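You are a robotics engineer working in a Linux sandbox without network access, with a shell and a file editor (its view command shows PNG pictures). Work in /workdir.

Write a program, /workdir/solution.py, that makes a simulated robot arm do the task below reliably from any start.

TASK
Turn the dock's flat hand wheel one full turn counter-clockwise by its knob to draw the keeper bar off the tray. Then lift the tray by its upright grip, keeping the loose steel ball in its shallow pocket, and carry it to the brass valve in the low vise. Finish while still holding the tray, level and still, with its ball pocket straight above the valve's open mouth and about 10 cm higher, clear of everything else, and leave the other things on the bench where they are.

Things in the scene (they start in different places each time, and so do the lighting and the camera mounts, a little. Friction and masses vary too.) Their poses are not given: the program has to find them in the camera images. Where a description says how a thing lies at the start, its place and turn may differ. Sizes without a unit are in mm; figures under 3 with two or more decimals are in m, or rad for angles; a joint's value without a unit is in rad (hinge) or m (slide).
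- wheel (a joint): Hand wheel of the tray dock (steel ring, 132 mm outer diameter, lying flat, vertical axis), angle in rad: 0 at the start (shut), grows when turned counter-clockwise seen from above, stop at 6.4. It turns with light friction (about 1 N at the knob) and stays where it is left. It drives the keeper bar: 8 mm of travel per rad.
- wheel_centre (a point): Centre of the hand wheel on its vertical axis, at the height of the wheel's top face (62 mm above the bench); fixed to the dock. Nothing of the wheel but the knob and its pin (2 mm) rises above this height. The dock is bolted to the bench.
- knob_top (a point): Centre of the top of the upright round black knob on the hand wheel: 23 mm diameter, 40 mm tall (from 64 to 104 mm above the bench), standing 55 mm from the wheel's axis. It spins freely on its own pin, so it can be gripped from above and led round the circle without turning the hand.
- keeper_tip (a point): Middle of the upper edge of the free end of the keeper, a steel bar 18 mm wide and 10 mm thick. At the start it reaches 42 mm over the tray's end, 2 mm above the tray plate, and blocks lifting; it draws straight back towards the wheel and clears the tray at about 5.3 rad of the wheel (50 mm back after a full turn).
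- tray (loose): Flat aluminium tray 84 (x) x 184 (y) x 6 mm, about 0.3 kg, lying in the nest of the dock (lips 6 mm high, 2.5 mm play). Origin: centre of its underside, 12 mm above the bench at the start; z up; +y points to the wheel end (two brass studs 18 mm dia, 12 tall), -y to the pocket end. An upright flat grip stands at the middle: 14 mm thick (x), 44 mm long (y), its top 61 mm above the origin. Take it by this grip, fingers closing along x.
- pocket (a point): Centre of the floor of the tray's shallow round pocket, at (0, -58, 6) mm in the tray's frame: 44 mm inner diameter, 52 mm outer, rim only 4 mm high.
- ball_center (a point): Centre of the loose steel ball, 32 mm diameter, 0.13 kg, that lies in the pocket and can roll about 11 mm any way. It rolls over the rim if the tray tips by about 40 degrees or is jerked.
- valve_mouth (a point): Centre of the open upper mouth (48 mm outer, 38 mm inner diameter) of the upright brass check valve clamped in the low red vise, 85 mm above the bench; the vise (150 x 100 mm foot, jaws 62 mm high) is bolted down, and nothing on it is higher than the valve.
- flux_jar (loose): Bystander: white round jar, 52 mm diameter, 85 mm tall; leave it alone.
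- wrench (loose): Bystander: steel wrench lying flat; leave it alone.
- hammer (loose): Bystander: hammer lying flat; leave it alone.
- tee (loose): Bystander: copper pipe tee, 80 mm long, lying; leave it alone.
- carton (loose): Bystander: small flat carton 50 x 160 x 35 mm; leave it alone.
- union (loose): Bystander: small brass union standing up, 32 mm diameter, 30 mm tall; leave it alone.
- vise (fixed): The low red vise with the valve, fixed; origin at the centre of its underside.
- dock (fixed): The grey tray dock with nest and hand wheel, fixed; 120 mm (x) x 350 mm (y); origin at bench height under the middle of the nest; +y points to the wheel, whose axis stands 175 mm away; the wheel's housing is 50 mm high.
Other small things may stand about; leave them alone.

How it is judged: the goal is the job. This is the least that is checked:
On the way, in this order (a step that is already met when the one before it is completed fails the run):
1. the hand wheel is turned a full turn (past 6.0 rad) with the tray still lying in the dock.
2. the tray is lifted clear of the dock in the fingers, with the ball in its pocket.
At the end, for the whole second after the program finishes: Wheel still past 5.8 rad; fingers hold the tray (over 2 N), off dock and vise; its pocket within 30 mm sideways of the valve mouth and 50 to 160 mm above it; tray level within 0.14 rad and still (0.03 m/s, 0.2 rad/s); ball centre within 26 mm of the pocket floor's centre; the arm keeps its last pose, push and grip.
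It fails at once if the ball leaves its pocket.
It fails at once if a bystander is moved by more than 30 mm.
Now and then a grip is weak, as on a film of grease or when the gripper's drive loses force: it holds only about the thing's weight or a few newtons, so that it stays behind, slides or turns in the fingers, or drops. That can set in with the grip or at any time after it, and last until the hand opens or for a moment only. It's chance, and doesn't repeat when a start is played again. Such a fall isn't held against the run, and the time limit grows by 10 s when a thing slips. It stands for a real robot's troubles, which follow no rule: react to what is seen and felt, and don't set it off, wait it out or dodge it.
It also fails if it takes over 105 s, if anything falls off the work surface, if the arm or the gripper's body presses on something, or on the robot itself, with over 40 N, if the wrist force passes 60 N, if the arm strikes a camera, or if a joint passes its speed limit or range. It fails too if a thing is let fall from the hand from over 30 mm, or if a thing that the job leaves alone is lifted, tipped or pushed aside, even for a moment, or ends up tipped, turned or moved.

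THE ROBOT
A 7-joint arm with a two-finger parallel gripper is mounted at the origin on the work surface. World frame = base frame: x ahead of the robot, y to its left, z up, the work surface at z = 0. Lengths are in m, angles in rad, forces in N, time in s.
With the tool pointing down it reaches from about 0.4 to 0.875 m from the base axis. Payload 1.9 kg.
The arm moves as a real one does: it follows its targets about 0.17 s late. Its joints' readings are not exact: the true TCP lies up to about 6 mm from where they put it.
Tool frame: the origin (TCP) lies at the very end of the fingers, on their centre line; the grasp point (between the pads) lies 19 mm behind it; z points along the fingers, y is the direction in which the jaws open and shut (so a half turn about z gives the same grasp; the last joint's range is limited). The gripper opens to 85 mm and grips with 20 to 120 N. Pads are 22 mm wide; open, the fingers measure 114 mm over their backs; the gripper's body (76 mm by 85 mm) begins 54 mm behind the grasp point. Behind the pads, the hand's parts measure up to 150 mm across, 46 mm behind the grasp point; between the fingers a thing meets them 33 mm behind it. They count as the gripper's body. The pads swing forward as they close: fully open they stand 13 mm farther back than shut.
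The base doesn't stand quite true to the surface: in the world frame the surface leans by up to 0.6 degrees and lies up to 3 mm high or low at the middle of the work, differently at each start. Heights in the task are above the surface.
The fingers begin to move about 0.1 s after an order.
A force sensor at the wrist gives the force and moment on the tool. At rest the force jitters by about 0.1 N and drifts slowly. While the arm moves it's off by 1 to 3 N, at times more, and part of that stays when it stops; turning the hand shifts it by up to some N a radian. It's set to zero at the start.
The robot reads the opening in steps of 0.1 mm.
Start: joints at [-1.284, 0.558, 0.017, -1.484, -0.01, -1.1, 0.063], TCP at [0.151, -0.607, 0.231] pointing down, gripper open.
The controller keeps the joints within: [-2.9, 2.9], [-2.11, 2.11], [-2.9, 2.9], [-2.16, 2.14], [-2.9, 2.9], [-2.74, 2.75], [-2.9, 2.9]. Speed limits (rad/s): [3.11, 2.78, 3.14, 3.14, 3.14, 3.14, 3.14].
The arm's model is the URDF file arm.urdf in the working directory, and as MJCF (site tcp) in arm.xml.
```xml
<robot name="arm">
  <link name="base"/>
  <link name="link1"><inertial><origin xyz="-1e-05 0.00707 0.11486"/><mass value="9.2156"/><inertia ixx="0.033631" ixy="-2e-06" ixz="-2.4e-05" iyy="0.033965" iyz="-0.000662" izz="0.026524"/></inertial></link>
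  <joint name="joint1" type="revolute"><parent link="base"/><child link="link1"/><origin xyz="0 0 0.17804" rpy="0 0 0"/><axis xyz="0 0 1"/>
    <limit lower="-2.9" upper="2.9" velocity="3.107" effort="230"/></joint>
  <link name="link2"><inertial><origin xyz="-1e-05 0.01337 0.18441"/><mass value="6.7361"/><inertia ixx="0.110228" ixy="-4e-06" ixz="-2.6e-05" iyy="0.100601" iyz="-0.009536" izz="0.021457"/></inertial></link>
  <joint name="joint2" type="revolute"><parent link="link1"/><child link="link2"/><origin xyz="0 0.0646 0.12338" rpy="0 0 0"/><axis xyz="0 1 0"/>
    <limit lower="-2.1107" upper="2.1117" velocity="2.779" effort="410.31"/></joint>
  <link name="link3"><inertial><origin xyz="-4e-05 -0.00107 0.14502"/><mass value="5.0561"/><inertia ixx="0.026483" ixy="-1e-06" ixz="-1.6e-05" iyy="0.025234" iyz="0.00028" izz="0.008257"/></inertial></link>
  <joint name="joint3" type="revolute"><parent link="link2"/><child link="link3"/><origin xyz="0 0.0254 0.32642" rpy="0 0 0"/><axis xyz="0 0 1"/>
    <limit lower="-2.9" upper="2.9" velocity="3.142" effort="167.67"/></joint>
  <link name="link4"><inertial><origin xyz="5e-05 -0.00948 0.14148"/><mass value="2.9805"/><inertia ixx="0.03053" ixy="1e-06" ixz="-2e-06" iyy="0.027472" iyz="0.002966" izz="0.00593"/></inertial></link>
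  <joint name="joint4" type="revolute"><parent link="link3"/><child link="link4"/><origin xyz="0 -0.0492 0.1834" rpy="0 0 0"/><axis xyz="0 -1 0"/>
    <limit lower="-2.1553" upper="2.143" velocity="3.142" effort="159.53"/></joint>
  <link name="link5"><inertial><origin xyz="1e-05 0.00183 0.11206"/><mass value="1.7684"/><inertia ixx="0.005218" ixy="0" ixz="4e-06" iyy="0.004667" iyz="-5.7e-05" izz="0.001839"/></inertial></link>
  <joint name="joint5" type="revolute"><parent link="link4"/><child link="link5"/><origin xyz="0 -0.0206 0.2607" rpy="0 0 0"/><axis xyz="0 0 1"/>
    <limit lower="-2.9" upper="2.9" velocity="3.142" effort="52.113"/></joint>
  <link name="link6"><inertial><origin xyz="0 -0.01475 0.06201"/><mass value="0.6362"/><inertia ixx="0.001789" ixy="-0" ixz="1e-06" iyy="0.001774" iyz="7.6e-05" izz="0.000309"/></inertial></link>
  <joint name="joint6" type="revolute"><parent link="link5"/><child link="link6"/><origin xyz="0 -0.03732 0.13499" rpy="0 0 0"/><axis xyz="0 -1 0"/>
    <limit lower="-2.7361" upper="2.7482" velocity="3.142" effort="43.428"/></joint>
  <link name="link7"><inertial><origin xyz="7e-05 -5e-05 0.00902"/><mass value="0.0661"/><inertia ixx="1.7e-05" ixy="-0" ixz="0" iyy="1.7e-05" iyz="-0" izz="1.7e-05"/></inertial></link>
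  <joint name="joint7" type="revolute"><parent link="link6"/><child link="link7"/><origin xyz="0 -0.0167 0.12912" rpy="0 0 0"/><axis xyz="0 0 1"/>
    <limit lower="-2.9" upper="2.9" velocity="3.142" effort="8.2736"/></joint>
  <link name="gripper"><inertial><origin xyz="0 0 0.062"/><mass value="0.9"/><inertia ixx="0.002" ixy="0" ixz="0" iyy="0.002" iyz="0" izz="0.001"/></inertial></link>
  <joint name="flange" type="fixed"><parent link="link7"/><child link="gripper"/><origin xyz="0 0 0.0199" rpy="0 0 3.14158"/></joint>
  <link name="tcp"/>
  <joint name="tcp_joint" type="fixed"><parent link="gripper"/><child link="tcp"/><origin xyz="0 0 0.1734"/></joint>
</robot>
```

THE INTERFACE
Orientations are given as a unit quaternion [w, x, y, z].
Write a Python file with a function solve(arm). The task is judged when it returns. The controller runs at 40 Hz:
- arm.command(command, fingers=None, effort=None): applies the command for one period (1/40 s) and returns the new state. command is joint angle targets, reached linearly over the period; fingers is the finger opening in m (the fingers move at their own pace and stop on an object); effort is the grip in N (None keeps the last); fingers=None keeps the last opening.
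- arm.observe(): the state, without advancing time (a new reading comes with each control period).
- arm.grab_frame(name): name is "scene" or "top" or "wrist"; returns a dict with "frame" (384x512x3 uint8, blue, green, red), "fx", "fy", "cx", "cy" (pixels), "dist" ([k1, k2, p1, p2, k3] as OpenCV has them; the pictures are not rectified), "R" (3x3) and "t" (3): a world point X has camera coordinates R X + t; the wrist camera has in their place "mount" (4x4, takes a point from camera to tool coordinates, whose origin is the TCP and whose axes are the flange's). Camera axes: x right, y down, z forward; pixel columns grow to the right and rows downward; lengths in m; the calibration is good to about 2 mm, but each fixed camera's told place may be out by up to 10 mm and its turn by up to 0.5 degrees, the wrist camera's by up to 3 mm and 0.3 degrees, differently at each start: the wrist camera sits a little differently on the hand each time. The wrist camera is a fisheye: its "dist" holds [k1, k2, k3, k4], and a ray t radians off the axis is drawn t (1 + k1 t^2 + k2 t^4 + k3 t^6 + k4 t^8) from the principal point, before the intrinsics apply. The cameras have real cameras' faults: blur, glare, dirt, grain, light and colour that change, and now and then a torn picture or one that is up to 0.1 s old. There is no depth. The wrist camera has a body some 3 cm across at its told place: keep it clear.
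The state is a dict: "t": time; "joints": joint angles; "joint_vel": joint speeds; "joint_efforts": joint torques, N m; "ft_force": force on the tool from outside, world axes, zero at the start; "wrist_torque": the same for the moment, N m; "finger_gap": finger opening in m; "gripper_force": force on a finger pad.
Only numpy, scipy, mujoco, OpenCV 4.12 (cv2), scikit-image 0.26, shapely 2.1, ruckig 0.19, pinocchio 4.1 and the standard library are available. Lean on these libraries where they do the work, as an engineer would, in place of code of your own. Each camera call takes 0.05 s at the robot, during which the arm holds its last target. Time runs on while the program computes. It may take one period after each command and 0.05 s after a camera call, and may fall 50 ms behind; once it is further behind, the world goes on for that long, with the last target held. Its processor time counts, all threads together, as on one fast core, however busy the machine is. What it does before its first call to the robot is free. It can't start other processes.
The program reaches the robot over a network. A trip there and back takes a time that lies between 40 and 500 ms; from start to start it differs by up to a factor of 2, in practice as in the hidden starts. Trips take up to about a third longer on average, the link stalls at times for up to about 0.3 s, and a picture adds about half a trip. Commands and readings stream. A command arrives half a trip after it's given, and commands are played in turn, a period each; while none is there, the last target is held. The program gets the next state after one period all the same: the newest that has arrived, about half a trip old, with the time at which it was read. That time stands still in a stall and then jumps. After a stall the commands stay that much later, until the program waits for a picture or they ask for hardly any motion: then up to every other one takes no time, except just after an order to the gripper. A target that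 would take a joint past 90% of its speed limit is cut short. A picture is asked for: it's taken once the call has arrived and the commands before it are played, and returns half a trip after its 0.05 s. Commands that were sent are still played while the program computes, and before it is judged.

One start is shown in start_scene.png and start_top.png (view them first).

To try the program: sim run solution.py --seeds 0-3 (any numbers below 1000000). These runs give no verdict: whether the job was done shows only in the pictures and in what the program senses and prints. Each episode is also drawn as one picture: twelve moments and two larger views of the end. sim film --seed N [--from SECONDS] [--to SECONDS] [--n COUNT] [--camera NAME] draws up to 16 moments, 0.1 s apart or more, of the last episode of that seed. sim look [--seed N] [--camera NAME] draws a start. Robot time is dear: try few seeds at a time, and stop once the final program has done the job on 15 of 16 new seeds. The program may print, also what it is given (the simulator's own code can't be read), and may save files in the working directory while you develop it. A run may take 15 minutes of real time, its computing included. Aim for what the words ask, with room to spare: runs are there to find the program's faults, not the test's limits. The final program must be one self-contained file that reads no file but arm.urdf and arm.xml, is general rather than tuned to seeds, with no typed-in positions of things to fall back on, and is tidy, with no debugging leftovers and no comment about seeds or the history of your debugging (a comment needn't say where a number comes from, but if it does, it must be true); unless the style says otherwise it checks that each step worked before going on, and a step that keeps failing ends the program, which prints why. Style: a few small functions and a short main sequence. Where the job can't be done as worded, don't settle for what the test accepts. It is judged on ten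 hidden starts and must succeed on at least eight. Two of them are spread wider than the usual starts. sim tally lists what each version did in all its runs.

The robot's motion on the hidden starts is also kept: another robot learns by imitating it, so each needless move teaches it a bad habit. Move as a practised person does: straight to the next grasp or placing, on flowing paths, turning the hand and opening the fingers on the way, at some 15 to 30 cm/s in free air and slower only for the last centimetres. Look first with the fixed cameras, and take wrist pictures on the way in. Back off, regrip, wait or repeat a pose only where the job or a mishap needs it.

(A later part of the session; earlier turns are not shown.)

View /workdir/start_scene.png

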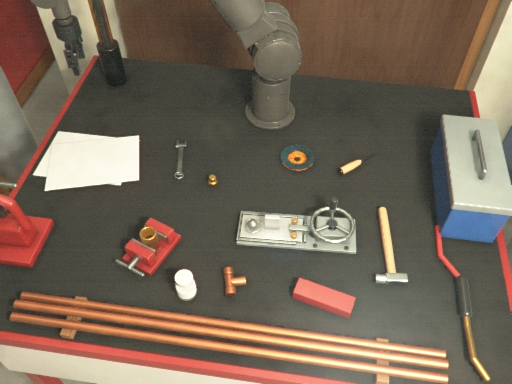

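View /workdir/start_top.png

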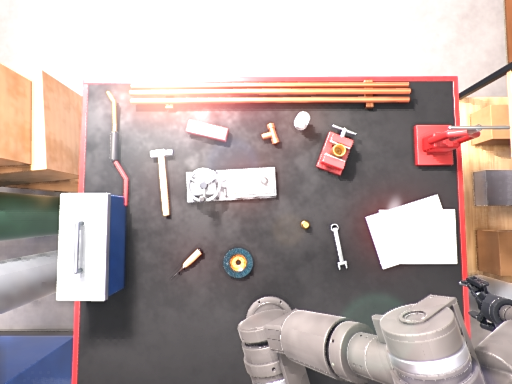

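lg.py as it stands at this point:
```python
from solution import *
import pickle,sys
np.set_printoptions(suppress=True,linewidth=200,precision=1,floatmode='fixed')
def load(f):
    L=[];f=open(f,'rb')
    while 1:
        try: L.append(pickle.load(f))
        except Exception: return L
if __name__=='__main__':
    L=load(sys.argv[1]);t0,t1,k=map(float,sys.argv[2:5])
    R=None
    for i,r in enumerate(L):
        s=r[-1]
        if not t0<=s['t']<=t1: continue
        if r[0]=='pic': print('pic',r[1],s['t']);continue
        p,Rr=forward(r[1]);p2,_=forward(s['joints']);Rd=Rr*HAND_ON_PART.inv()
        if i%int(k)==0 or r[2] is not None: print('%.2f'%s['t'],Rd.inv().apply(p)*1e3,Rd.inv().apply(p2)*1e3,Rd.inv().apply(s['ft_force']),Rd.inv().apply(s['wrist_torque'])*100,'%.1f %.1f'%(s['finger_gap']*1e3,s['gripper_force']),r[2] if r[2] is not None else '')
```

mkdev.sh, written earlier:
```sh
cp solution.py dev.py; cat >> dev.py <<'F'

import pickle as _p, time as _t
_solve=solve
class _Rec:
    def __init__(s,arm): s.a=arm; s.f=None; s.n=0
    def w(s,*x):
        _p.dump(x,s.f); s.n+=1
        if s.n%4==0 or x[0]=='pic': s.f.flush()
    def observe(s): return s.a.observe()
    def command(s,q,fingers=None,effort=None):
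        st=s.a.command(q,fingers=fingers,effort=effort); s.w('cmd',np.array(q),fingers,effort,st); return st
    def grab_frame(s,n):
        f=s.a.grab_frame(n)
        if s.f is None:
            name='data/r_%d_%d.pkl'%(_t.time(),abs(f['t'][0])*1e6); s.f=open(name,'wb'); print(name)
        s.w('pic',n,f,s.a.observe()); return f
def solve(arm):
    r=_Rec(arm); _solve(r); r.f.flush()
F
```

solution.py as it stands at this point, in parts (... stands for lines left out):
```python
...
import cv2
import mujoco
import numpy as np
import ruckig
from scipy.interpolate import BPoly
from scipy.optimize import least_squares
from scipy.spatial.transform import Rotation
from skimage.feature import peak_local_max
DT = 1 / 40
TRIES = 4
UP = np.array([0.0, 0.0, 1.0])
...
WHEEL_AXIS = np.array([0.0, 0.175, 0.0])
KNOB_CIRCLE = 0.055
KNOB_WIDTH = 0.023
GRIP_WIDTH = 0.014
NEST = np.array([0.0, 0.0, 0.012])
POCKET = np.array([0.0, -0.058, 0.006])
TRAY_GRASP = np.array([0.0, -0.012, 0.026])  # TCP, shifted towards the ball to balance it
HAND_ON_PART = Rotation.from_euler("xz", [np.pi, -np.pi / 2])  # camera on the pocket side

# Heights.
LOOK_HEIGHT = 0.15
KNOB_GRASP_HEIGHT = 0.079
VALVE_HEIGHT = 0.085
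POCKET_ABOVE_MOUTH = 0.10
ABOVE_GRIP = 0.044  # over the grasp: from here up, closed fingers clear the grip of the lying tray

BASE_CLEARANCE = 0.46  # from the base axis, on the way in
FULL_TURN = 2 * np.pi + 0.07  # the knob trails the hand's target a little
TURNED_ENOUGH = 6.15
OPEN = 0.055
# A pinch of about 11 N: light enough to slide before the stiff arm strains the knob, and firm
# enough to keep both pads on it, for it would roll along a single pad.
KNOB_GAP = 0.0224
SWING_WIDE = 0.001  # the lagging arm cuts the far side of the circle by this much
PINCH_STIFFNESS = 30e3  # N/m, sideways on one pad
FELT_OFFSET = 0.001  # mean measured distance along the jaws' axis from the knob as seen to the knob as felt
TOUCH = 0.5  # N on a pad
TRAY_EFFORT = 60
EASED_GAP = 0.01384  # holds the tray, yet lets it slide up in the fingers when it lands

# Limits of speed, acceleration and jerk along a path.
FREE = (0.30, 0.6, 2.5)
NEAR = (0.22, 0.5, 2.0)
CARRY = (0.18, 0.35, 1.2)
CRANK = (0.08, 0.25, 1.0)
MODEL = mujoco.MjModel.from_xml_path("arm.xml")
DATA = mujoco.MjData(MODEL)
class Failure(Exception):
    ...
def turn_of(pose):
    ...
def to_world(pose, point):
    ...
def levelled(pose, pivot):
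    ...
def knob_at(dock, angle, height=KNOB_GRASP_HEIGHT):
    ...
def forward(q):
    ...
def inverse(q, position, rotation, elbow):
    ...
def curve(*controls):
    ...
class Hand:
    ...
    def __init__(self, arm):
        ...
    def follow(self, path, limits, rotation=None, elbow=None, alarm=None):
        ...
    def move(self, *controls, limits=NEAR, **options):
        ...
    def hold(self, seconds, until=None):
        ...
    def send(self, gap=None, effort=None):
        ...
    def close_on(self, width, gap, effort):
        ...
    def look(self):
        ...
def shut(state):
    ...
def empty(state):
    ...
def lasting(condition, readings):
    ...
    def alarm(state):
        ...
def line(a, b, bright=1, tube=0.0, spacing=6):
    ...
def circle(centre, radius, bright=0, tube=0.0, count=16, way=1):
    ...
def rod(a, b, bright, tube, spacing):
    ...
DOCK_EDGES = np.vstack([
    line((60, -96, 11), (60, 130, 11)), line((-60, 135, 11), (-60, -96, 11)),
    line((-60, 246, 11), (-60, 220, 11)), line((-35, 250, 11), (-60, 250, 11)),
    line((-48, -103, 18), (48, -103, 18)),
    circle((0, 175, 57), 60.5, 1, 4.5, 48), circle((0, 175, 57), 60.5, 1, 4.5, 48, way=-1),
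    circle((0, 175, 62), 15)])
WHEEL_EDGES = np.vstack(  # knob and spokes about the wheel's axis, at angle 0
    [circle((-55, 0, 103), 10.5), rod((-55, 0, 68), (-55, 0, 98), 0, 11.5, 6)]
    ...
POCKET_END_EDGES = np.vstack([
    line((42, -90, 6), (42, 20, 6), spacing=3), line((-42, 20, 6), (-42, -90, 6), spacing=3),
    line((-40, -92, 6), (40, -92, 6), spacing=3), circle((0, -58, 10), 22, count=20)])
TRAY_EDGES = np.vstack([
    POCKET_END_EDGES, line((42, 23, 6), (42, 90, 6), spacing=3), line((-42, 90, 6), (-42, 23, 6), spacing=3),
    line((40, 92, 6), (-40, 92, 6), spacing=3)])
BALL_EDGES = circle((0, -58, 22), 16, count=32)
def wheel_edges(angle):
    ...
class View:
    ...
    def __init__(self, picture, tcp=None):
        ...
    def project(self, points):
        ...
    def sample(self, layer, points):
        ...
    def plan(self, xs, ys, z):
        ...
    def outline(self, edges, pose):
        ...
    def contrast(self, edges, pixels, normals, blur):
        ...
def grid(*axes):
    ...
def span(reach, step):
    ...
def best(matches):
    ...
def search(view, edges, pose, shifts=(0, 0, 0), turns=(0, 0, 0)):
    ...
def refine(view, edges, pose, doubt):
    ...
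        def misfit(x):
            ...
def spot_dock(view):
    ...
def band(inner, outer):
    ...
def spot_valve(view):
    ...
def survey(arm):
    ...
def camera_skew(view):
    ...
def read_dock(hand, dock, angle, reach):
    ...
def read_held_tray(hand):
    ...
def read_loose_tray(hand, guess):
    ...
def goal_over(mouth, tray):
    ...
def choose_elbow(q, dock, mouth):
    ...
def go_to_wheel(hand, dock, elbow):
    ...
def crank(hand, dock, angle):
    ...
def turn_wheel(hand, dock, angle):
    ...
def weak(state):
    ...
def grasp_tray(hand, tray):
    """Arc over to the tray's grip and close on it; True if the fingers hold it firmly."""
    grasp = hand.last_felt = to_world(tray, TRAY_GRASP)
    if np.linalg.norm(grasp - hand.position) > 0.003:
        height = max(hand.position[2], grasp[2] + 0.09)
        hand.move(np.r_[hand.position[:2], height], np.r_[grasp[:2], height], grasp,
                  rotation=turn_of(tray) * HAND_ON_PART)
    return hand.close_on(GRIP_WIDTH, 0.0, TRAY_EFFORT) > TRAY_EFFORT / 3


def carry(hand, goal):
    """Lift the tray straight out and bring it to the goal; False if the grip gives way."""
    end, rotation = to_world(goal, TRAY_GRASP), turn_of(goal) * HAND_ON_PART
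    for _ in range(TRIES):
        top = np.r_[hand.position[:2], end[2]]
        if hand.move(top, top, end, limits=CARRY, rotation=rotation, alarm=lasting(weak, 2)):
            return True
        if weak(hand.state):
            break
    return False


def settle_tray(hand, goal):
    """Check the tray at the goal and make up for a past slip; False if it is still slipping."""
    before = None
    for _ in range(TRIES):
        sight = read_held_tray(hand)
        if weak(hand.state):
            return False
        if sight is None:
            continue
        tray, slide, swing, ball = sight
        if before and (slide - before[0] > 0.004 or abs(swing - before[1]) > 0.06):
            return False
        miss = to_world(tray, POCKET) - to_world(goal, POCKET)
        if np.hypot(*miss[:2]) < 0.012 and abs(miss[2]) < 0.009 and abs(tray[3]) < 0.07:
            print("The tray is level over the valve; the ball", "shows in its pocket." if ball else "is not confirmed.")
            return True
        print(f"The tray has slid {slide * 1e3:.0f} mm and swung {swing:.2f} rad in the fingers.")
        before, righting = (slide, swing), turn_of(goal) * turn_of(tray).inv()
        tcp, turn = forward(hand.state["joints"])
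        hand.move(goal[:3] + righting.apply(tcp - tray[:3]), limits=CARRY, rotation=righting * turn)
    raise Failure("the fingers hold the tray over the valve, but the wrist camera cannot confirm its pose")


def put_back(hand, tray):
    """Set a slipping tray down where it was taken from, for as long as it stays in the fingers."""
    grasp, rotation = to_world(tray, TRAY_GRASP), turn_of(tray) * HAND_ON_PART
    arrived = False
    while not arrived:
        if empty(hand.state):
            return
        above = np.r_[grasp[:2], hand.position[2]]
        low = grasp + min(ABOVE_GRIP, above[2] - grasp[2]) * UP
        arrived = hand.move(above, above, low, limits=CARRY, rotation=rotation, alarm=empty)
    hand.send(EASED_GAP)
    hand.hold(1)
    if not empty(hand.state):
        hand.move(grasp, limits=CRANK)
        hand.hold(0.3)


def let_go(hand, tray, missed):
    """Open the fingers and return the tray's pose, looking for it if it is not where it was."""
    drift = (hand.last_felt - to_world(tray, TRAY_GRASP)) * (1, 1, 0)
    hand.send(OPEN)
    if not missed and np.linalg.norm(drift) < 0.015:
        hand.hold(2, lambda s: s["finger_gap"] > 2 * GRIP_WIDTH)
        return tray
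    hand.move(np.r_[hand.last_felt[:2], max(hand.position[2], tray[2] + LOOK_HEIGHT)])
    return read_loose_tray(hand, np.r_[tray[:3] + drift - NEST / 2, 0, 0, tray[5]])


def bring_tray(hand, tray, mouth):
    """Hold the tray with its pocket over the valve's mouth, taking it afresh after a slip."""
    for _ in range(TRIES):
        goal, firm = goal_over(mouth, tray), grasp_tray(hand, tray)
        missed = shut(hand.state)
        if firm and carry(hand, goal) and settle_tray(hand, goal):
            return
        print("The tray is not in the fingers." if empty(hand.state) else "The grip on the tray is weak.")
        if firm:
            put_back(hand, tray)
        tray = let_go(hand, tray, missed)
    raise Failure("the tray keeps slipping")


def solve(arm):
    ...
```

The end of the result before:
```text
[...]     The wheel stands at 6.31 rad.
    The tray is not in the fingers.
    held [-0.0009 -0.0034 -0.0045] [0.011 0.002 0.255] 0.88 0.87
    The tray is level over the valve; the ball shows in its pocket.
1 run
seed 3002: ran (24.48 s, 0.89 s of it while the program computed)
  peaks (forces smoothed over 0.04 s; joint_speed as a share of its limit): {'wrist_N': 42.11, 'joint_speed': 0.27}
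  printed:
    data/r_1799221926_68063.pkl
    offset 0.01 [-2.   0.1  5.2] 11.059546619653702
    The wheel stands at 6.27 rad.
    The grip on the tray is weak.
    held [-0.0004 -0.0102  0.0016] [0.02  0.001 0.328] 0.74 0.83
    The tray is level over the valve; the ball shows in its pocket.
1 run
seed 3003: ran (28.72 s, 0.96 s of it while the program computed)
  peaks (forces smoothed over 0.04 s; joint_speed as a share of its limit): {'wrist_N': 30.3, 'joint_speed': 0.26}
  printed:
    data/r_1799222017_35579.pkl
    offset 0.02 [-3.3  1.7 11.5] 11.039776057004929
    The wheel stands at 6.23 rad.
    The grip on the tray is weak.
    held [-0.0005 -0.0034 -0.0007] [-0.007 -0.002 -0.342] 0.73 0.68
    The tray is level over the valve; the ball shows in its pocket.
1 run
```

```bash
cd /workdir; python lg.py data/r_1799221926_68063.pkl 15.6 21.6 3
```

```text
15.61 [479.7 -87.8  40.4] [479.5 -87.6  41.5] [ 0.3 -0.1 -0.1] [ 0.4 -1.0 -0.4] 45.4 0.0 
15.68 [479.7 -87.8  40.4] [479.7 -87.6  41.4] [ 0.2 -0.1 -0.1] [ 0.4 -0.7  0.3] 35.5 0.0 
15.76 [479.7 -87.8  40.4] [479.7 -87.6  41.1] [ 0.1 -0.0 -0.1] [0.3 0.1 0.1] 23.0 0.0 
15.83 [479.7 -87.8  40.4] [480.0 -87.7  41.2] [-4.7  3.1 25.7] [58.5 -9.8  3.9] 13.3 58.2 
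15.90 [479.7 -87.8  40.4] [480.3 -87.7  41.2] [-5.9  0.4 24.3] [12.0 15.4  4.3] 13.3 59.3 
15.98 [479.7 -87.8  40.5] [480.3 -87.7  41.2] [-5.7  0.6 23.4] [14.4 12.9  5.0] 13.3 59.2 0.01399
16.06 [479.7 -87.8  41.0] [480.3 -87.7  41.2] [-5.6  0.4 23.0] [14.0 12.2  5.4] 13.3 59.2 
16.12 [479.7 -87.8  42.2] [480.3 -87.7  41.2] [-5.5  0.5 22.9] [13.5 12.8  5.1] 13.3 59.2 
16.21 [479.7 -87.8  43.6] [480.3 -87.7  41.1] [-1.4 -1.9  7.5] [-27.5 -22.6   2.9] 13.9 17.2 
16.28 [479.7 -87.8  44.7] [480.3 -87.7  41.1] [-0.8 -0.6  4.2] [ -6.6 -22.0   1.4] 14.0 12.3 
16.35 [479.7 -87.8  45.0] [480.3 -87.7  41.1] [-0.5 -0.7  3.9] [-12.6 -24.3   0.9] 14.0 11.9 
16.43 [479.7 -87.8  45.1] [480.3 -87.7  41.1] [-0.7 -0.9  4.1] [ -8.6 -23.4   5.8] 14.0 12.1 
16.51 [479.7 -87.8  45.1] [480.2 -87.5  41.2] [ 1.1 -0.3 -0.4] [ -1.3 -43.0   1.0] 14.0 9.4 
16.58 [479.7 -87.8  45.1] [479.5 -87.0  41.9] [-0.2 -0.3 -4.4] [ -2.5 -10.0  -1.0] 14.0 2.2 0.01384
16.66 [479.7 -87.8  45.1] [479.5 -87.1  42.9] [-0.4 -0.5 -3.3] [-3.2 -2.3 -1.2] 14.0 1.8 
16.73 [479.7 -87.8  45.1] [479.7 -86.9  43.7] [-0.1 -0.2 -3.6] [-1.2 -2.8 -1.2] 14.0 1.9 
16.81 [479.7 -87.8  45.1] [479.8 -87.0  44.2] [ 0.3  0.0 -4.3] [  1.9 -17.5  -0.6] 14.0 2.8 
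16.87 [479.7 -87.8  45.1] [479.9 -87.1  44.4] [ 0.2 -0.2 -4.9] [-0.9 -6.1 -0.5] 13.9 4.3 
16.95 [479.7 -87.8  45.1] [480.0 -87.2  44.6] [-0.0 -0.1 -5.1] [ 1.4 -2.1  0.1] 13.9 4.3 
17.03 [479.7 -87.8  45.1] [479.8 -87.2  44.7] [-0.4  0.1 -5.1] [ 2.8  2.8 -0.1] 13.9 4.3 
17.11 [479.7 -87.8  45.1] [479.7 -87.1  44.8] [-0.0  0.0 -5.2] [ 1.5 -0.9 -0.3] 13.9 4.3 
17.18 [479.7 -87.8  45.1] [479.7 -87.2  44.8] [-0.1 -0.0 -5.1] [ 1.4 -0.7 -0.2] 13.9 4.3 
17.26 [479.7 -87.8  45.1] [479.7 -87.2  44.9] [-0.1  0.0 -5.2] [ 2.6 -0.8 -0.3] 13.9 4.3 
17.33 [479.7 -87.8  45.1] [479.8 -87.2  44.9] [-0.0 -0.0 -5.2] [ 1.2 -1.6  0.2] 13.9 4.3 
17.41 [479.7 -87.8  45.1] [479.8 -87.2  44.9] [-0.0 -0.1 -5.3] [ 1.3 -0.9 -0.0] 13.9 4.3 
17.48 [479.7 -87.8  45.1] [479.8 -87.2  44.9] [ 0.0 -0.1 -5.3] [ 0.9 -2.7  0.7] 13.9 4.3 
17.55 [479.7 -87.8  45.1] [479.8 -87.2  44.9] [-0.2 -0.1 -5.2] [ 1.3 -0.2 -0.2] 13.9 4.3 
17.63 [479.7 -87.8  45.1] [479.8 -87.2  44.9] [-0.0 -0.1 -5.2] [ 1.3 -1.1  0.2] 13.9 4.3 
17.71 [479.7 -87.8  44.7] [479.8 -87.3  44.9] [-0.1 -0.1 -5.2] [ 1.9 -1.3 -0.6] 13.9 4.3 
17.78 [479.7 -87.8  43.8] [479.8 -87.3  44.9] [-0.0 -0.1 -5.2] [ 2.0 -0.3 -0.1] 13.9 4.3 
17.86 [479.7 -87.8  42.6] [479.8 -87.3  44.9] [-0.1 -0.1 -5.2] [ 2.1 -0.5  1.0] 13.9 4.3 
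17.93 [479.7 -87.8  41.3] [479.8 -87.3  44.9] [-0.0 -0.1 -5.2] [ 0.7 -0.4  0.2] 13.9 4.3 
17.99 [479.7 -87.8  40.6] [479.8 -87.3  44.9] [-0.0 -0.1 -5.2] [ 1.4 -1.0  0.0] 13.9 4.3 
18.08 [479.7 -87.8  40.4] [479.8 -87.3  44.9] [ 0.0 -0.1 -5.2] [ 1.3 -0.8 -0.2] 13.9 4.3 
18.16 [479.7 -87.8  40.4] [479.8 -87.3  44.9] [-0.3 -0.0 -4.9] [ 4.8  5.5 -0.3] 13.9 4.3 
18.23 [479.7 -87.8  40.4] [480.3 -87.9  44.2] [-2.4  1.4  1.1] [22.9 18.4  2.2] 13.9 6.0 
18.31 [479.7 -87.8  40.4] [480.1 -88.3  43.4] [-4.4  3.2 38.5] [57.0 31.0  1.6] 14.0 21.4 
18.38 [479.7 -87.8  40.4] [480.1 -88.3  43.4] [-3.5  3.3 41.9] [58.1 15.9  0.4] 14.0 21.7 
18.46 [479.7 -87.8  40.4] [480.1 -88.3  43.4] [-3.3  3.3 41.7] [57.0 15.5 -0.3] 14.0 21.6 0.055
18.53 [479.7 -87.8  40.4] [480.1 -88.3  43.4] [-3.4  3.3 41.8] [56.8 15.7 -0.6] 14.0 21.6 
18.60 [479.7 -87.8  40.4] [480.1 -88.3  43.4] [-3.4  3.3 41.9] [57.0 15.1 -1.3] 14.0 21.6 
18.68 [479.7 -87.8  40.4] [480.1 -88.2  43.1] [-0.4  0.9  0.4] [4.6 2.4 0.5] 15.4 0.0 
18.76 [479.7 -87.8  40.4] [480.3 -88.3  42.4] [-0.6 -0.1 -0.7] [1.2 3.6 0.2] 26.0 0.0 
18.83 [479.7 -87.8  40.4] [480.1 -88.0  41.9] [-0.2  0.0  0.3] [ 0.3 -0.9  0.4] 37.3 0.0 
18.91 [479.7 -87.8  40.4] [480.1 -87.9  41.4] [ 0.2 -0.0 -0.0] [ 0.9 -1.0 -0.6] 48.4 0.0 
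18.94 [479.7 -87.8  40.4] [480.1 -87.9  41.2] [-0.1 -0.1  0.1] [ 0.1 -1.1 -1.0] 53.3 0.0 0.0
18.98 [479.7 -87.8  40.4] [480.1 -87.9  41.0] [-0.1 -0.0  0.0] [ 0.6 -0.2  0.3] 54.9 0.0 
19.06 [479.7 -87.8  40.4] [480.0 -87.8  40.7] [ 0.0 -0.0 -0.0] [ 0.2 -0.5  0.2] 54.9 0.0 
19.13 [479.7 -87.8  40.4] [480.0 -87.7  40.6] [-0.1  0.1  0.0] [0.6 0.0 0.1] 54.9 0.0 
19.21 [479.7 -87.8  40.4] [480.0 -87.7  40.5] [ 0.1  0.2 -0.2] [-0.1 -0.8 -0.3] 51.4 0.0 
19.28 [479.7 -87.8  40.4] [480.1 -87.6  40.5] [ 0.1  0.1 -0.1] [-0.1 -0.3  0.2] 40.5 0.0 
19.36 [479.7 -87.8  40.4] [480.1 -87.6  40.4] [ 0.0  0.1 -0.1] [ 0.0 -0.3  0.1] 29.2 0.0 
19.42 [479.7 -87.8  40.4] [480.1 -87.6  40.4] [ 0.1  0.2 -0.0] [ 0.4 -0.2 -0.1] 20.5 0.0 
19.51 [479.7 -87.8  40.4] [480.2 -87.6  40.5] [-5.3  4.2 31.9] [ 71.9 -34.0  16.6] 13.3 61.1 
19.57 [479.7 -87.8  40.4] [480.2 -87.6  40.6] [-3.2  1.7 24.1] [ 30.2 -38.6  17.2] 13.3 59.5 
19.63 [479.7 -87.8  40.8] [480.2 -87.6  40.6] [-3.5  2.7 25.5] [ 45.8 -40.7  17.1] 13.3 59.7 
19.73 [479.7 -87.8  42.0] [480.2 -87.6  40.6] [-3.6  2.5 25.4] [ 42.4 -40.8  16.7] 13.3 59.7 
19.80 [479.7 -87.8  44.5] [480.2 -87.6  40.6] [-3.5  2.4 25.4] [ 42.6 -40.0  16.3] 13.3 59.7 
19.88 [479.7 -87.8  48.9] [480.2 -87.6  40.6] [-3.6  2.5 25.5] [ 42.4 -40.7  16.1] 13.3 59.7 
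19.95 [479.6 -87.8  55.3] [480.2 -87.6  40.6] [-3.6  2.4 25.4] [ 42.2 -40.5  16.3] 13.3 59.7 
20.02 [479.6 -87.8  63.6] [480.2 -87.6  40.6] [-3.3  2.2 24.0] [ 36.8 -40.8  16.9] 13.3 59.6 
20.10 [479.6 -87.8  73.8] [480.2 -87.4  41.2] [-0.1 -0.1 -6.0] [ 1.0 -3.0 -0.5] 13.3 58.3 
20.18 [479.5 -88.0  85.6] [478.6 -87.1  44.6] [ 1.1  0.5 -6.3] [  3.6 -29.4  13.1] 13.3 58.3 
20.26 [479.4 -88.3  98.4] [477.6 -87.6  51.0] [-0.8 -0.2 -5.8] [6.7 1.1 0.7] 13.3 58.5 
20.32 [479.0 -88.9 111.8] [476.9 -87.8  58.8] [-0.9  0.2 -6.2] [ 4.9 11.9  0.7] 13.3 58.5 
20.40 [478.5 -89.9 125.3] [477.7 -88.4  69.8] [ 0.5 -0.5 -5.9] [ 0.9 -1.1 -1.4] 13.3 58.5 
20.48 [477.5 -91.5 138.6] [478.8 -89.0  83.4] [ 0.7 -0.4 -5.4] [ 0.5 -2.4  0.7] 13.3 58.5 
20.54 [476.0 -94.3 151.8] [479.0 -89.4  93.4] [-0.4 -0.8 -4.9] [ 1.4 -2.4 -1.5] 13.3 58.5 
20.63 [473.6 -98.6 164.3] [478.7 -90.1 109.3] [ 0.3 -0.4 -5.5] [ 0.9 -1.6 -0.7] 13.3 58.5 
20.71 [ 470.0 -105.0  175.6] [478.2 -90.6 122.5] [-0.0  0.1 -5.2] [ 1.8 -1.8 -0.4] 13.3 58.5 
20.78 [ 465.2 -113.6  184.7] [477.5 -91.2 135.8] [ 0.4 -0.1 -5.1] [ 0.9 -1.1 -0.1] 13.3 58.5 
20.85 [ 459.5 -123.8  191.4] [476.5 -92.1 147.4] [ 0.2  0.7 -5.4] [ 7.4 -2.0  0.3] 13.3 58.5 
20.93 [ 453.4 -134.9  196.2] [474.3 -95.9 161.3] [ 0.3  0.6 -4.9] [ 7.8 -3.0 -0.9] 13.3 58.5 
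21.00 [ 447.0 -146.3  199.5] [ 471.5 -101.0  171.4] [-0.5  0.2 -4.4] [ 8.5 -4.3  0.2] 13.3 58.5 
21.07 [ 440.5 -157.9  201.8] [ 467.2 -109.2  181.1] [ 0.6 -0.0 -4.2] [ 6.8 -3.6 -1.1] 13.3 58.5 
21.16 [ 434.0 -169.6  203.5] [ 461.3 -120.6  189.3] [ 0.4  0.5 -5.5] [ 3.7 -0.2  0.8] 13.3 58.5 
21.23 [ 427.4 -181.3  204.6] [ 456.2 -132.1  195.0] [ 0.3  0.8 -4.2] [ 2.2 -0.4 -0.9] 13.3 58.5 
21.31 [ 420.8 -193.1  205.5] [ 451.4 -144.0  199.5] [ 0.6  0.3 -5.2] [ 0.5  0.5 -1.0] 13.3 58.5 
21.38 [ 414.3 -204.9  206.1] [ 446.7 -156.1  203.1] [ 0.5  0.0 -4.9] [ 0.9 -0.7  1.8] 13.3 58.5 
21.45 [ 407.7 -216.7  206.6] [ 442.4 -167.0  205.8] [-0.6  0.2 -5.0] [ 1.6 -0.7  0.3] 13.3 58.5 
21.53 [ 401.1 -228.4  206.9] [ 436.2 -180.6  208.0] [ 0.8 -0.1 -4.8] [-2.1 -4.1 -0.8] 13.3 58.5 
21.60 [ 394.5 -240.2  207.1] [ 430.0 -191.1  208.8] [ 0.1 -0.2 -4.9] [ 1.7 -0.1  0.8] 13.3 58.5
```

```bash
cd /workdir; python - <<'E'
s=open('work.py').read()
def rep(a,b):
    global s
    assert s.count(a)==1,a
    s=s.replace(a,b)
def block(start,end,new):
    global s
    a=s.index(start);b=s.index(end,a);s=s[:a]+new+s[b:]
rep("holds the tray, yet lets it slide up in the fingers when it lands","just holds the tray, so that it can slide up in the fingers when it lands")
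rep("ABOVE_GRIP = 0.044  # over the grasp: from here up, closed fingers clear the grip of the lying tray\n",
"""ABOVE_GRIP = 0.044  # over the grasp: from here up, closed fingers clear the grip of the lying tray
LEFT_BEHIND = 0.025  # a lift that is braked below this has hardly raised the tray
RELEASE_HEIGHT = 0.005
""")
rep('''    if np.linalg.norm(grasp - hand.position) > 0.003:
        height = max(hand.position[2], grasp[2] + 0.09)
        hand.move(np.r_[hand.position[:2], height], np.r_[grasp[:2], height], grasp,
                  rotation=turn_of(tray) * HAND_ON_PART)
''','''    height = max(hand.position[2], grasp[2] + min(0.09, 3 * np.hypot(*(grasp - hand.position)[:2])))
    hand.move(np.r_[hand.position[:2], height], np.r_[grasp[:2], height], grasp, rotation=turn_of(tray) * HAND_ON_PART)
''')
block("def carry(","def settle_tray",'''def rise(hand, tray):
    return hand.position[2] - to_world(tray, TRAY_GRASP)[2]


def head_back(hand, tray):
    """Bring a slipping tray to just above where it was taken from, as long as it is in the fingers."""
    low = to_world(tray, TRAY_GRASP) + min(ABOVE_GRIP, rise(hand, tray)) * UP
    while not empty(hand.state) and np.linalg.norm(low - hand.position) > 0.001:
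        above = np.r_[low[:2], hand.position[2]]
        if hand.move(above, above, low, limits=CARRY, rotation=turn_of(tray) * HAND_ON_PART, alarm=empty):
            hand.hold(0.4)


def carry(hand, tray, goal):
    """Lift the tray straight out and bring it to the goal; False if the grip gives way and stays weak."""
    end, rotation = to_world(goal, TRAY_GRASP), turn_of(goal) * HAND_ON_PART
    for _ in range(TRIES):
        top = np.r_[hand.position[:2], end[2]]
        if hand.move(top, top, end, limits=CARRY, rotation=rotation, alarm=lasting(weak, 2)):
            return True
        if weak(hand.state):
            head_back(hand, tray)
        if weak(hand.state):
            break
    return False


''')
block("def put_back","def let_go",'''def put_back(hand, tray):
    """Lower a slipping tray to where it was taken from, unless it lies already."""
    head_back(hand, tray)
    if not empty(hand.state) and rise(hand, tray) > LEFT_BEHIND:
        hand.send(EASED_GAP, 20)
        if not hand.hold(0.9, empty):
            hand.move(to_world(tray, TRAY_GRASP) + RELEASE_HEIGHT * UP, limits=CRANK)
            hand.hold(0.2)


''')
rep("firm and carry(hand, goal)","firm and carry(hand, tray, goal)")
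rep('''        if firm:
            put_back(hand, tray)
''','''        put_back(hand, tray)
''')
open('work.py','w').write(s)
s=open('mkdev.sh').read()
s=s.replace("F G H;","F G H I;").replace("        st=dict(s.a.command","""        if MODE=='I' and s.on=='t' and s.nt==1:   # slides, and the drive reads weak until opened
            if s.k==72: fingers=.0141
            if s.k==74: fingers=0.
            if s.k>66: fake=3.
        st=dict(s.a.command""")
open('mkdev.sh','w').write(s)
E
sh mkdev.sh; awk 'length>120' solution.py; (sim run injH.py --seeds 3002;  sim run injI.py --seeds 3003) | tee o.txt | grep -v -e survey -e dock -e drawn;  python lg.py $(grep -o 'data/r_.*pkl' o.txt | tail -1) 16 30 4 | grep -A24 0.01384
```

```text
seed 3002: ran (23.37 s, 1.27 s of it while the program computed)
  peaks (forces smoothed over 0.04 s; joint_speed as a share of its limit): {'wrist_N': 29.62, 'joint_speed': 0.27}
  printed:
    data/r_1799222162_68063.pkl
    offset -0.02 [-2.7 -0.3  7.4] 11.067825257778168
    The wheel stands at 6.29 rad.
    The grip on the tray is weak.
    held [-0.0007 -0.0084  0.0021] [0.021 0.001 0.328] 0.76 0.81
    The tray is level over the valve; the ball shows in its pocket.
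1 run
seed 3003: ran (29.59 s, 1.32 s of it while the program computed)
  peaks (forces smoothed over 0.04 s; joint_speed as a share of its limit): {'wrist_N': 31.11, 'joint_speed': 0.26}
  printed:
    data/r_1799222216_35579.pkl
    offset -0.34 [ 0.8 -0.9 11. ] 11.011147946119308
    The wheel stands at 6.23 rad.
    The grip on the tray is weak.
    held [-0.0006 -0.0063  0.003 ] [ 0.019 -0.001 -0.338] 0.61 0.72
    The tray is level over the valve; the ball shows in its pocket.
1 run
20.78 [428.7 189.8  83.9] [428.5 191.5  84.7] [ 0.0  0.8 -3.9] [ 2.3 -0.4 -2.7] 13.2 59.2 0.01384
20.81 [428.7 189.8  83.9] [428.5 191.5  84.6] [-0.0  0.7 -3.8] [ 1.9  0.0 -2.9] 13.2 59.2 
20.90 [428.7 189.8  83.9] [428.4 191.5  84.4] [ 0.1  0.6 -3.9] [ 2.0  0.2 -2.6] 13.2 59.2 
20.99 [428.7 189.8  83.9] [428.3 191.5  84.2] [ 0.1  0.6 -3.9] [ 2.4  0.5 -2.1] 13.2 59.2 
21.11 [428.7 189.8  83.9] [428.2 191.5  84.0] [ 0.0  0.7 -3.7] [ 1.3  0.9 -2.4] 13.9 9.9 
21.21 [428.7 189.8  83.9] [428.3 191.0  83.9] [-0.0  0.6 -3.9] [ 1.8  0.8 -2.6] 13.9 8.9 
21.31 [428.7 189.8  83.9] [428.5 190.6  83.9] [-0.2  0.6 -3.8] [ 2.4  0.8 -2.4] 13.9 8.9 
21.41 [428.7 189.8  83.9] [428.6 190.4  83.8] [-0.1  0.7 -3.9] [ 2.7  0.3 -2.2] 13.9 8.9 
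21.50 [428.7 189.8  83.9] [428.6 190.3  83.8] [-0.2  0.7 -3.9] [ 4.1  1.1 -2.6] 13.9 9.0 
21.59 [428.7 189.8  83.9] [428.6 190.3  83.8] [-0.2  0.7 -3.8] [ 3.7  0.7 -2.3] 13.9 9.0 
21.70 [428.7 189.8  83.9] [428.6 190.2  83.8] [-0.2  0.7 -4.0] [ 3.0  0.5 -2.2] 13.9 9.0 
21.77 [428.7 189.8  83.5] [428.6 190.2  83.8] [-0.1  0.6 -3.9] [ 2.8  0.5 -2.9] 13.9 9.0 
21.90 [428.7 189.8  82.0] [428.6 190.2  83.8] [-0.2  0.8 -3.9] [ 3.1 -0.1 -2.6] 13.9 9.0 
22.01 [428.7 189.8  78.2] [428.6 190.2  83.8] [-0.2  0.7 -3.8] [ 3.6  0.4 -2.7] 13.9 9.0 
22.11 [428.7 189.8  72.4] [428.7 190.3  83.7] [-0.5  0.5 -4.0] [ 1.0  3.4 -2.9] 13.9 8.9 
22.21 [428.7 189.8  65.4] [429.2 190.6  82.8] [-0.3  0.6 -3.8] [ 2.9  2.4 -3.1] 13.9 9.0 
22.29 [428.7 189.8  58.3] [428.8 190.5  80.6] [-0.3  0.9 -3.6] [ 2.5  2.1 -4.0] 13.9 9.0 
22.41 [428.7 189.8  52.0] [428.6 190.4  75.2] [-0.4  0.4 -3.4] [ 2.8  0.8 -3.8] 13.9 9.0 
22.51 [428.7 189.8  47.6] [428.5 190.5  68.8] [-0.3  0.9 -3.9] [ 2.9 -0.7 -3.3] 13.9 9.0 
22.61 [428.7 189.8  45.5] [428.4 190.4  61.8] [-0.2  0.9 -3.9] [ 2.4  0.3 -3.2] 13.9 9.0 
22.71 [428.7 189.8  44.9] [428.2 190.4  55.1] [-0.2  1.1 -3.9] [ 2.8  1.3 -3.2] 13.9 8.9 
22.80 [428.7 189.8  44.9] [428.2 190.1  50.3] [-0.4  0.9 -4.1] [ 1.6 -0.2 -4.3] 13.9 8.9 
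22.89 [428.7 189.8  44.9] [428.8 189.9  47.4] [ 2.2  3.9 16.5] [39.5 39.5 -5.0] 13.9 22.5 
22.99 [428.7 189.8  44.9] [429.7 189.5  46.5] [ 3.6 -1.2 -4.0] [-38.2 -95.7  -3.3] 13.9 9.1 0.055
23.09 [428.7 189.8  44.9] [429.1 189.1  45.4] [-0.0  0.6 -3.7] [ 1.2  0.4 -4.4] 13.9 4.6
```

```bash
cd /workdir; grep -c -i -e dbg -e seed solution.py; sim run solution.py --seeds 4000-4015 | grep -v -e printed -e drawn | sed 's/(forces smoothed.*limit)//'; python -c "
import cv2,numpy as np,glob
fs=sorted(glob.glob('pics/film_*_40??.png'))
im=[]
for f in fs:
    a=cv2.imread(f);b=np.hstack([cv2.resize(a[820:990,230:370],(185,225)),a[450:675,900:1200]]);cv2.putText(b,f[-8:-4],(2,215),0,.6,(0,255,255),2);im.append(b)
cv2.imwrite('m.png',np.vstack([np.hstack(im[i:i+4]) for i in range(0,16,4)]))"
```

View /workdir/m.png

```text
0
seed 4000: ran (24.17 s, 1.29 s of it while the program computed)
  peaks : {'wrist_N': 29.55, 'joint_speed': 0.21}
    The wheel stands at 6.29 rad.
    The tray is level over the valve; the ball shows in its pocket.
seed 4001: ran (21.54 s, 1.19 s of it while the program computed)
  peaks : {'wrist_N': 30.74, 'joint_speed': 0.23}
    The wheel stands at 6.23 rad.
    The tray is level over the valve; the ball shows in its pocket.
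seed 4002: ran (21.74 s, 1.04 s of it while the program computed)
  peaks : {'wrist_N': 25.28, 'joint_speed': 0.21}
    The wheel stands at 6.31 rad.
    The tray is level over the valve; the ball shows in its pocket.
seed 4003: ran (21.37 s, 1.24 s of it while the program computed)
  peaks : {'wrist_N': 31.37, 'joint_speed': 0.28}
    The wheel stands at 6.35 rad.
    The tray is level over the valve; the ball shows in its pocket.
seed 4004: ran (20.81 s, 0.83 s of it while the program computed)
  peaks : {'wrist_N': 26.73, 'joint_speed': 0.23}
    The wheel stands at 6.35 rad.
    The tray is level over the valve; the ball shows in its pocket.
seed 4005: ran (20.35 s, 1.08 s of it while the program computed)
  peaks : {'wrist_N': 29.99, 'joint_speed': 0.25}
    The wheel stands at 6.31 rad.
    The tray is level over the valve; the ball shows in its pocket.
seed 4006: ran (21.76 s, 1.15 s of it while the program computed)
  peaks : {'wrist_N': 33.17, 'joint_speed': 0.3}
    The wheel stands at 6.23 rad.
    The tray is level over the valve; the ball shows in its pocket.
seed 4007: ran (21.92 s, 1.23 s of it while the program computed)
  peaks : {'wrist_N': 27.16, 'joint_speed': 0.28}
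    The wheel stands at 6.27 rad.
    The tray is level over the valve; the ball shows in its pocket.
seed 4008: ran (21.52 s, 0.77 s of it while the program computed)
  peaks : {'wrist_N': 27.45, 'joint_speed': 0.23}
    The wheel stands at 6.43 rad.
    The tray is level over the valve; the ball shows in its pocket.
seed 4009: ran (21.56 s, 0.88 s of it while the program computed)
  peaks : {'wrist_N': 26.73, 'joint_speed': 0.22}
    The wheel stands at 6.33 rad.
    The tray is level over the valve; the ball shows in its pocket.
seed 4010: ran (20.19 s, 1.18 s of it while the program computed)
  peaks : {'wrist_N': 31.1, 'joint_speed': 0.22}
    The wheel stands at 6.29 rad.
    The tray is level over the valve; the ball shows in its pocket.
seed 4011: ran (20.22 s, 0.76 s of it while the program computed)
  peaks : {'wrist_N': 29.41, 'joint_speed': 0.22}
    The wheel stands at 6.31 rad.
    The tray is level over the valve; the ball shows in its pocket.
seed 4012: ran (23.53 s, 0.79 s of it while the program computed)
  peaks : {'wrist_N': 31.07, 'joint_speed': 0.24}
    The wheel stands at 6.29 rad.
    The tray is level over the valve; the ball is not confirmed.
seed 4013: ran (20.12 s, 0.78 s of it while the program computed)
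  peaks : {'wrist_N': 24.67, 'joint_speed': 0.21}
    The wheel stands at 6.29 rad.
    The tray is level over the valve; the ball shows in its pocket.
seed 4014: ran (20.92 s, 0.8 s of it while the program computed)
  peaks : {'wrist_N': 26.81, 'joint_speed': 0.24}
    The wheel stands at 6.27 rad.
    The tray is level over the valve; the ball shows in its pocket.
seed 4015: ran (22.42 s, 0.89 s of it while the program computed)
  peaks : {'wrist_N': 29.34, 'joint_speed': 0.22}
    The wheel stands at 6.31 rad.
    The tray is level over the valve; the ball shows in its pocket.
16 run
```

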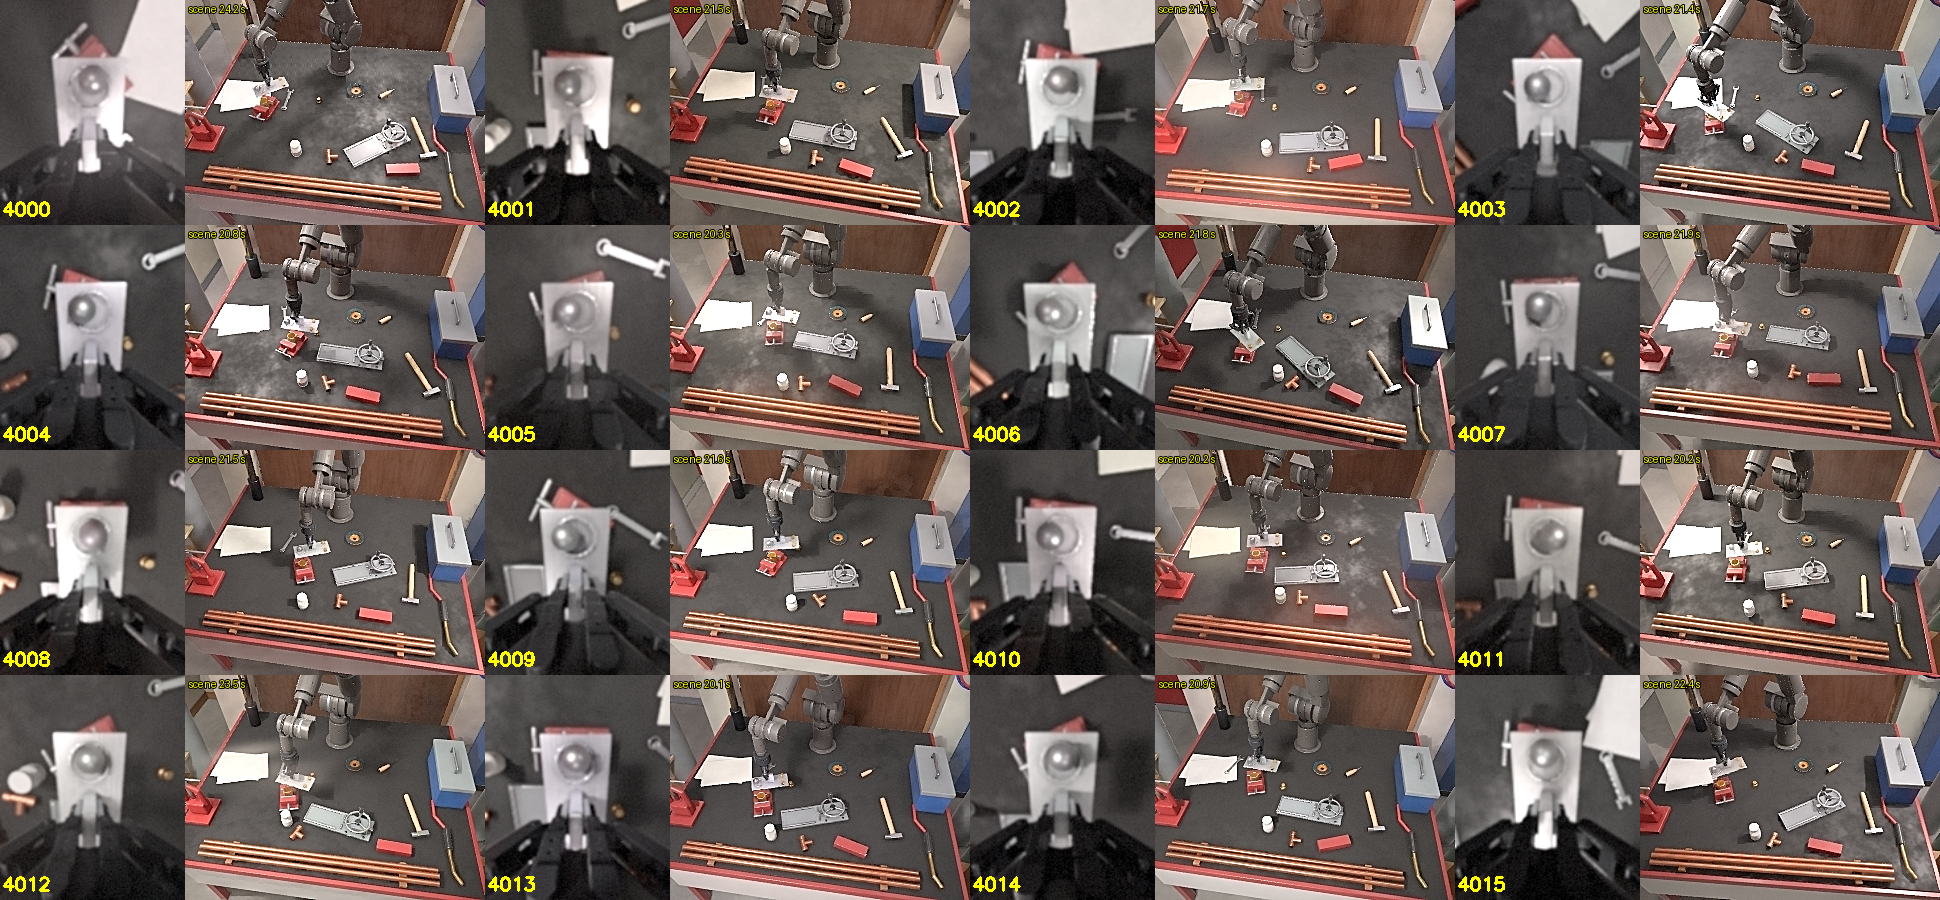

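```bash
cd /workdir; sim tally | tail -30; mkdir -p /tmp/dev && mv t*.py l.py lg.py v.py cr.py core.py fit.py probe*.py inj*.py dev*.py work.py mkdev.sh o.txt m.png top.png scene.png data looks /tmp/dev/; rm -rf __pycache__; ls; sed -n 14,62p solution.py
```

```text
versions 1-15: 27 runs
version 16, solution.py: 8 runs, on seeds 2000-2007; peak wrist force 28 N, highest fall 0 mm, largest shift of a thing to be left alone 0 mm
version 17, dev.py: 2 runs, on seeds 2000-2001; peak wrist force 20 N, highest fall 0 mm, largest shift of a thing to be left alone 0 mm
version 18, dev.py: 4 runs, on seeds 2000-2003; peak wrist force 35 N, highest fall 0 mm, largest shift of a thing to be left alone 0 mm
version 19, solution.py: 16 runs, on seeds 3000-3015; peak wrist force 48 N, highest fall 0 mm, largest shift of a thing to be left alone 0 mm
version 20, injF.py: 1 runs, on seeds 3006; peak wrist force 69 N, highest fall 3 mm, largest shift of a thing to be left alone 0 mm
version 21, injG.py: 1 runs, on seeds 3001; peak wrist force 25 N, highest fall 2 mm, largest shift of a thing to be left alone 0 mm
version 22, injF.py: 1 runs, on seeds 3006; peak wrist force 30 N, highest fall 1 mm, largest shift of a thing to be left alone 0 mm
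version 23, injH.py: 1 runs, on seeds 3002; peak wrist force 42 N, highest fall 0 mm, largest shift of a thing to be left alone 0 mm
version 24, injG.py: 1 runs, on seeds 3003; peak wrist force 30 N, highest fall 2 mm, largest shift of a thing to be left alone 0 mm
version 25, injH.py: 1 runs, on seeds 3002; peak wrist force 30 N, highest fall 0 mm, largest shift of a thing to be left alone 0 mm
version 26, injI.py: 1 runs, on seeds 3003; peak wrist force 31 N, highest fall 2 mm, largest shift of a thing to be left alone 0 mm
version 27, solution.py as it stands: 16 runs, on seeds 4000-4015; peak wrist force 33 N, highest fall 1 mm, largest shift of a thing to be left alone 0 mm
arm.urdf
arm.xml
pics
solution.py
start_scene.png
start_top.png
DT = 1 / 40
TRIES = 4
UP = np.array([0.0, 0.0, 1.0])

# Sizes, and places in the dock's and the tray's frames.
WHEEL_AXIS = np.array([0.0, 0.175, 0.0])
KNOB_CIRCLE = 0.055
KNOB_WIDTH = 0.023
GRIP_WIDTH = 0.014
NEST = np.array([0.0, 0.0, 0.012])
POCKET = np.array([0.0, -0.058, 0.006])
TRAY_GRASP = np.array([0.0, -0.012, 0.026])  # TCP, shifted towards the ball to balance it
HAND_ON_PART = Rotation.from_euler("xz", [np.pi, -np.pi / 2])  # camera on the pocket side

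# Heights.
LOOK_HEIGHT = 0.15
KNOB_GRASP_HEIGHT = 0.079
VALVE_HEIGHT = 0.085
POCKET_ABOVE_MOUTH = 0.10
ABOVE_GRIP = 0.044  # over the grasp: from here up, closed fingers clear the grip of the lying tray
LEFT_BEHIND = 0.025  # a lift that is braked below this has hardly raised the tray
RELEASE_HEIGHT = 0.005

BASE_CLEARANCE = 0.46  # from the base axis, on the way in
FULL_TURN = 2 * np.pi + 0.07  # the knob trails the hand's target a little
TURNED_ENOUGH = 6.15
OPEN = 0.055
# A pinch of about 11 N: light enough to slide before the stiff arm strains the knob, and firm
# enough to keep both pads on it, for it would roll along a single pad.
KNOB_GAP = 0.0224
SWING_WIDE = 0.001  # the lagging arm cuts the far side of the circle by this much
PINCH_STIFFNESS = 30e3  # N/m, sideways on one pad
FELT_OFFSET = 0.001  # mean measured distance along the jaws' axis from the knob as seen to the knob as felt
TOUCH = 0.5  # N on a pad
TRAY_EFFORT = 60
EASED_GAP = 0.01384  # just holds the tray, so that it can slide up in the fingers when it lands

# Limits of speed, acceleration and jerk along a path.
FREE = (0.30, 0.6, 2.5)
NEAR = (0.22, 0.5, 2.0)
CARRY = (0.18, 0.35, 1.2)
CRANK = (0.08, 0.25, 1.0)

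MODEL = mujoco.MjModel.from_xml_path("arm.xml")
DATA = mujoco.MjData(MODEL)


class Failure(Exception):
    """A step of the job could not be done."""
```

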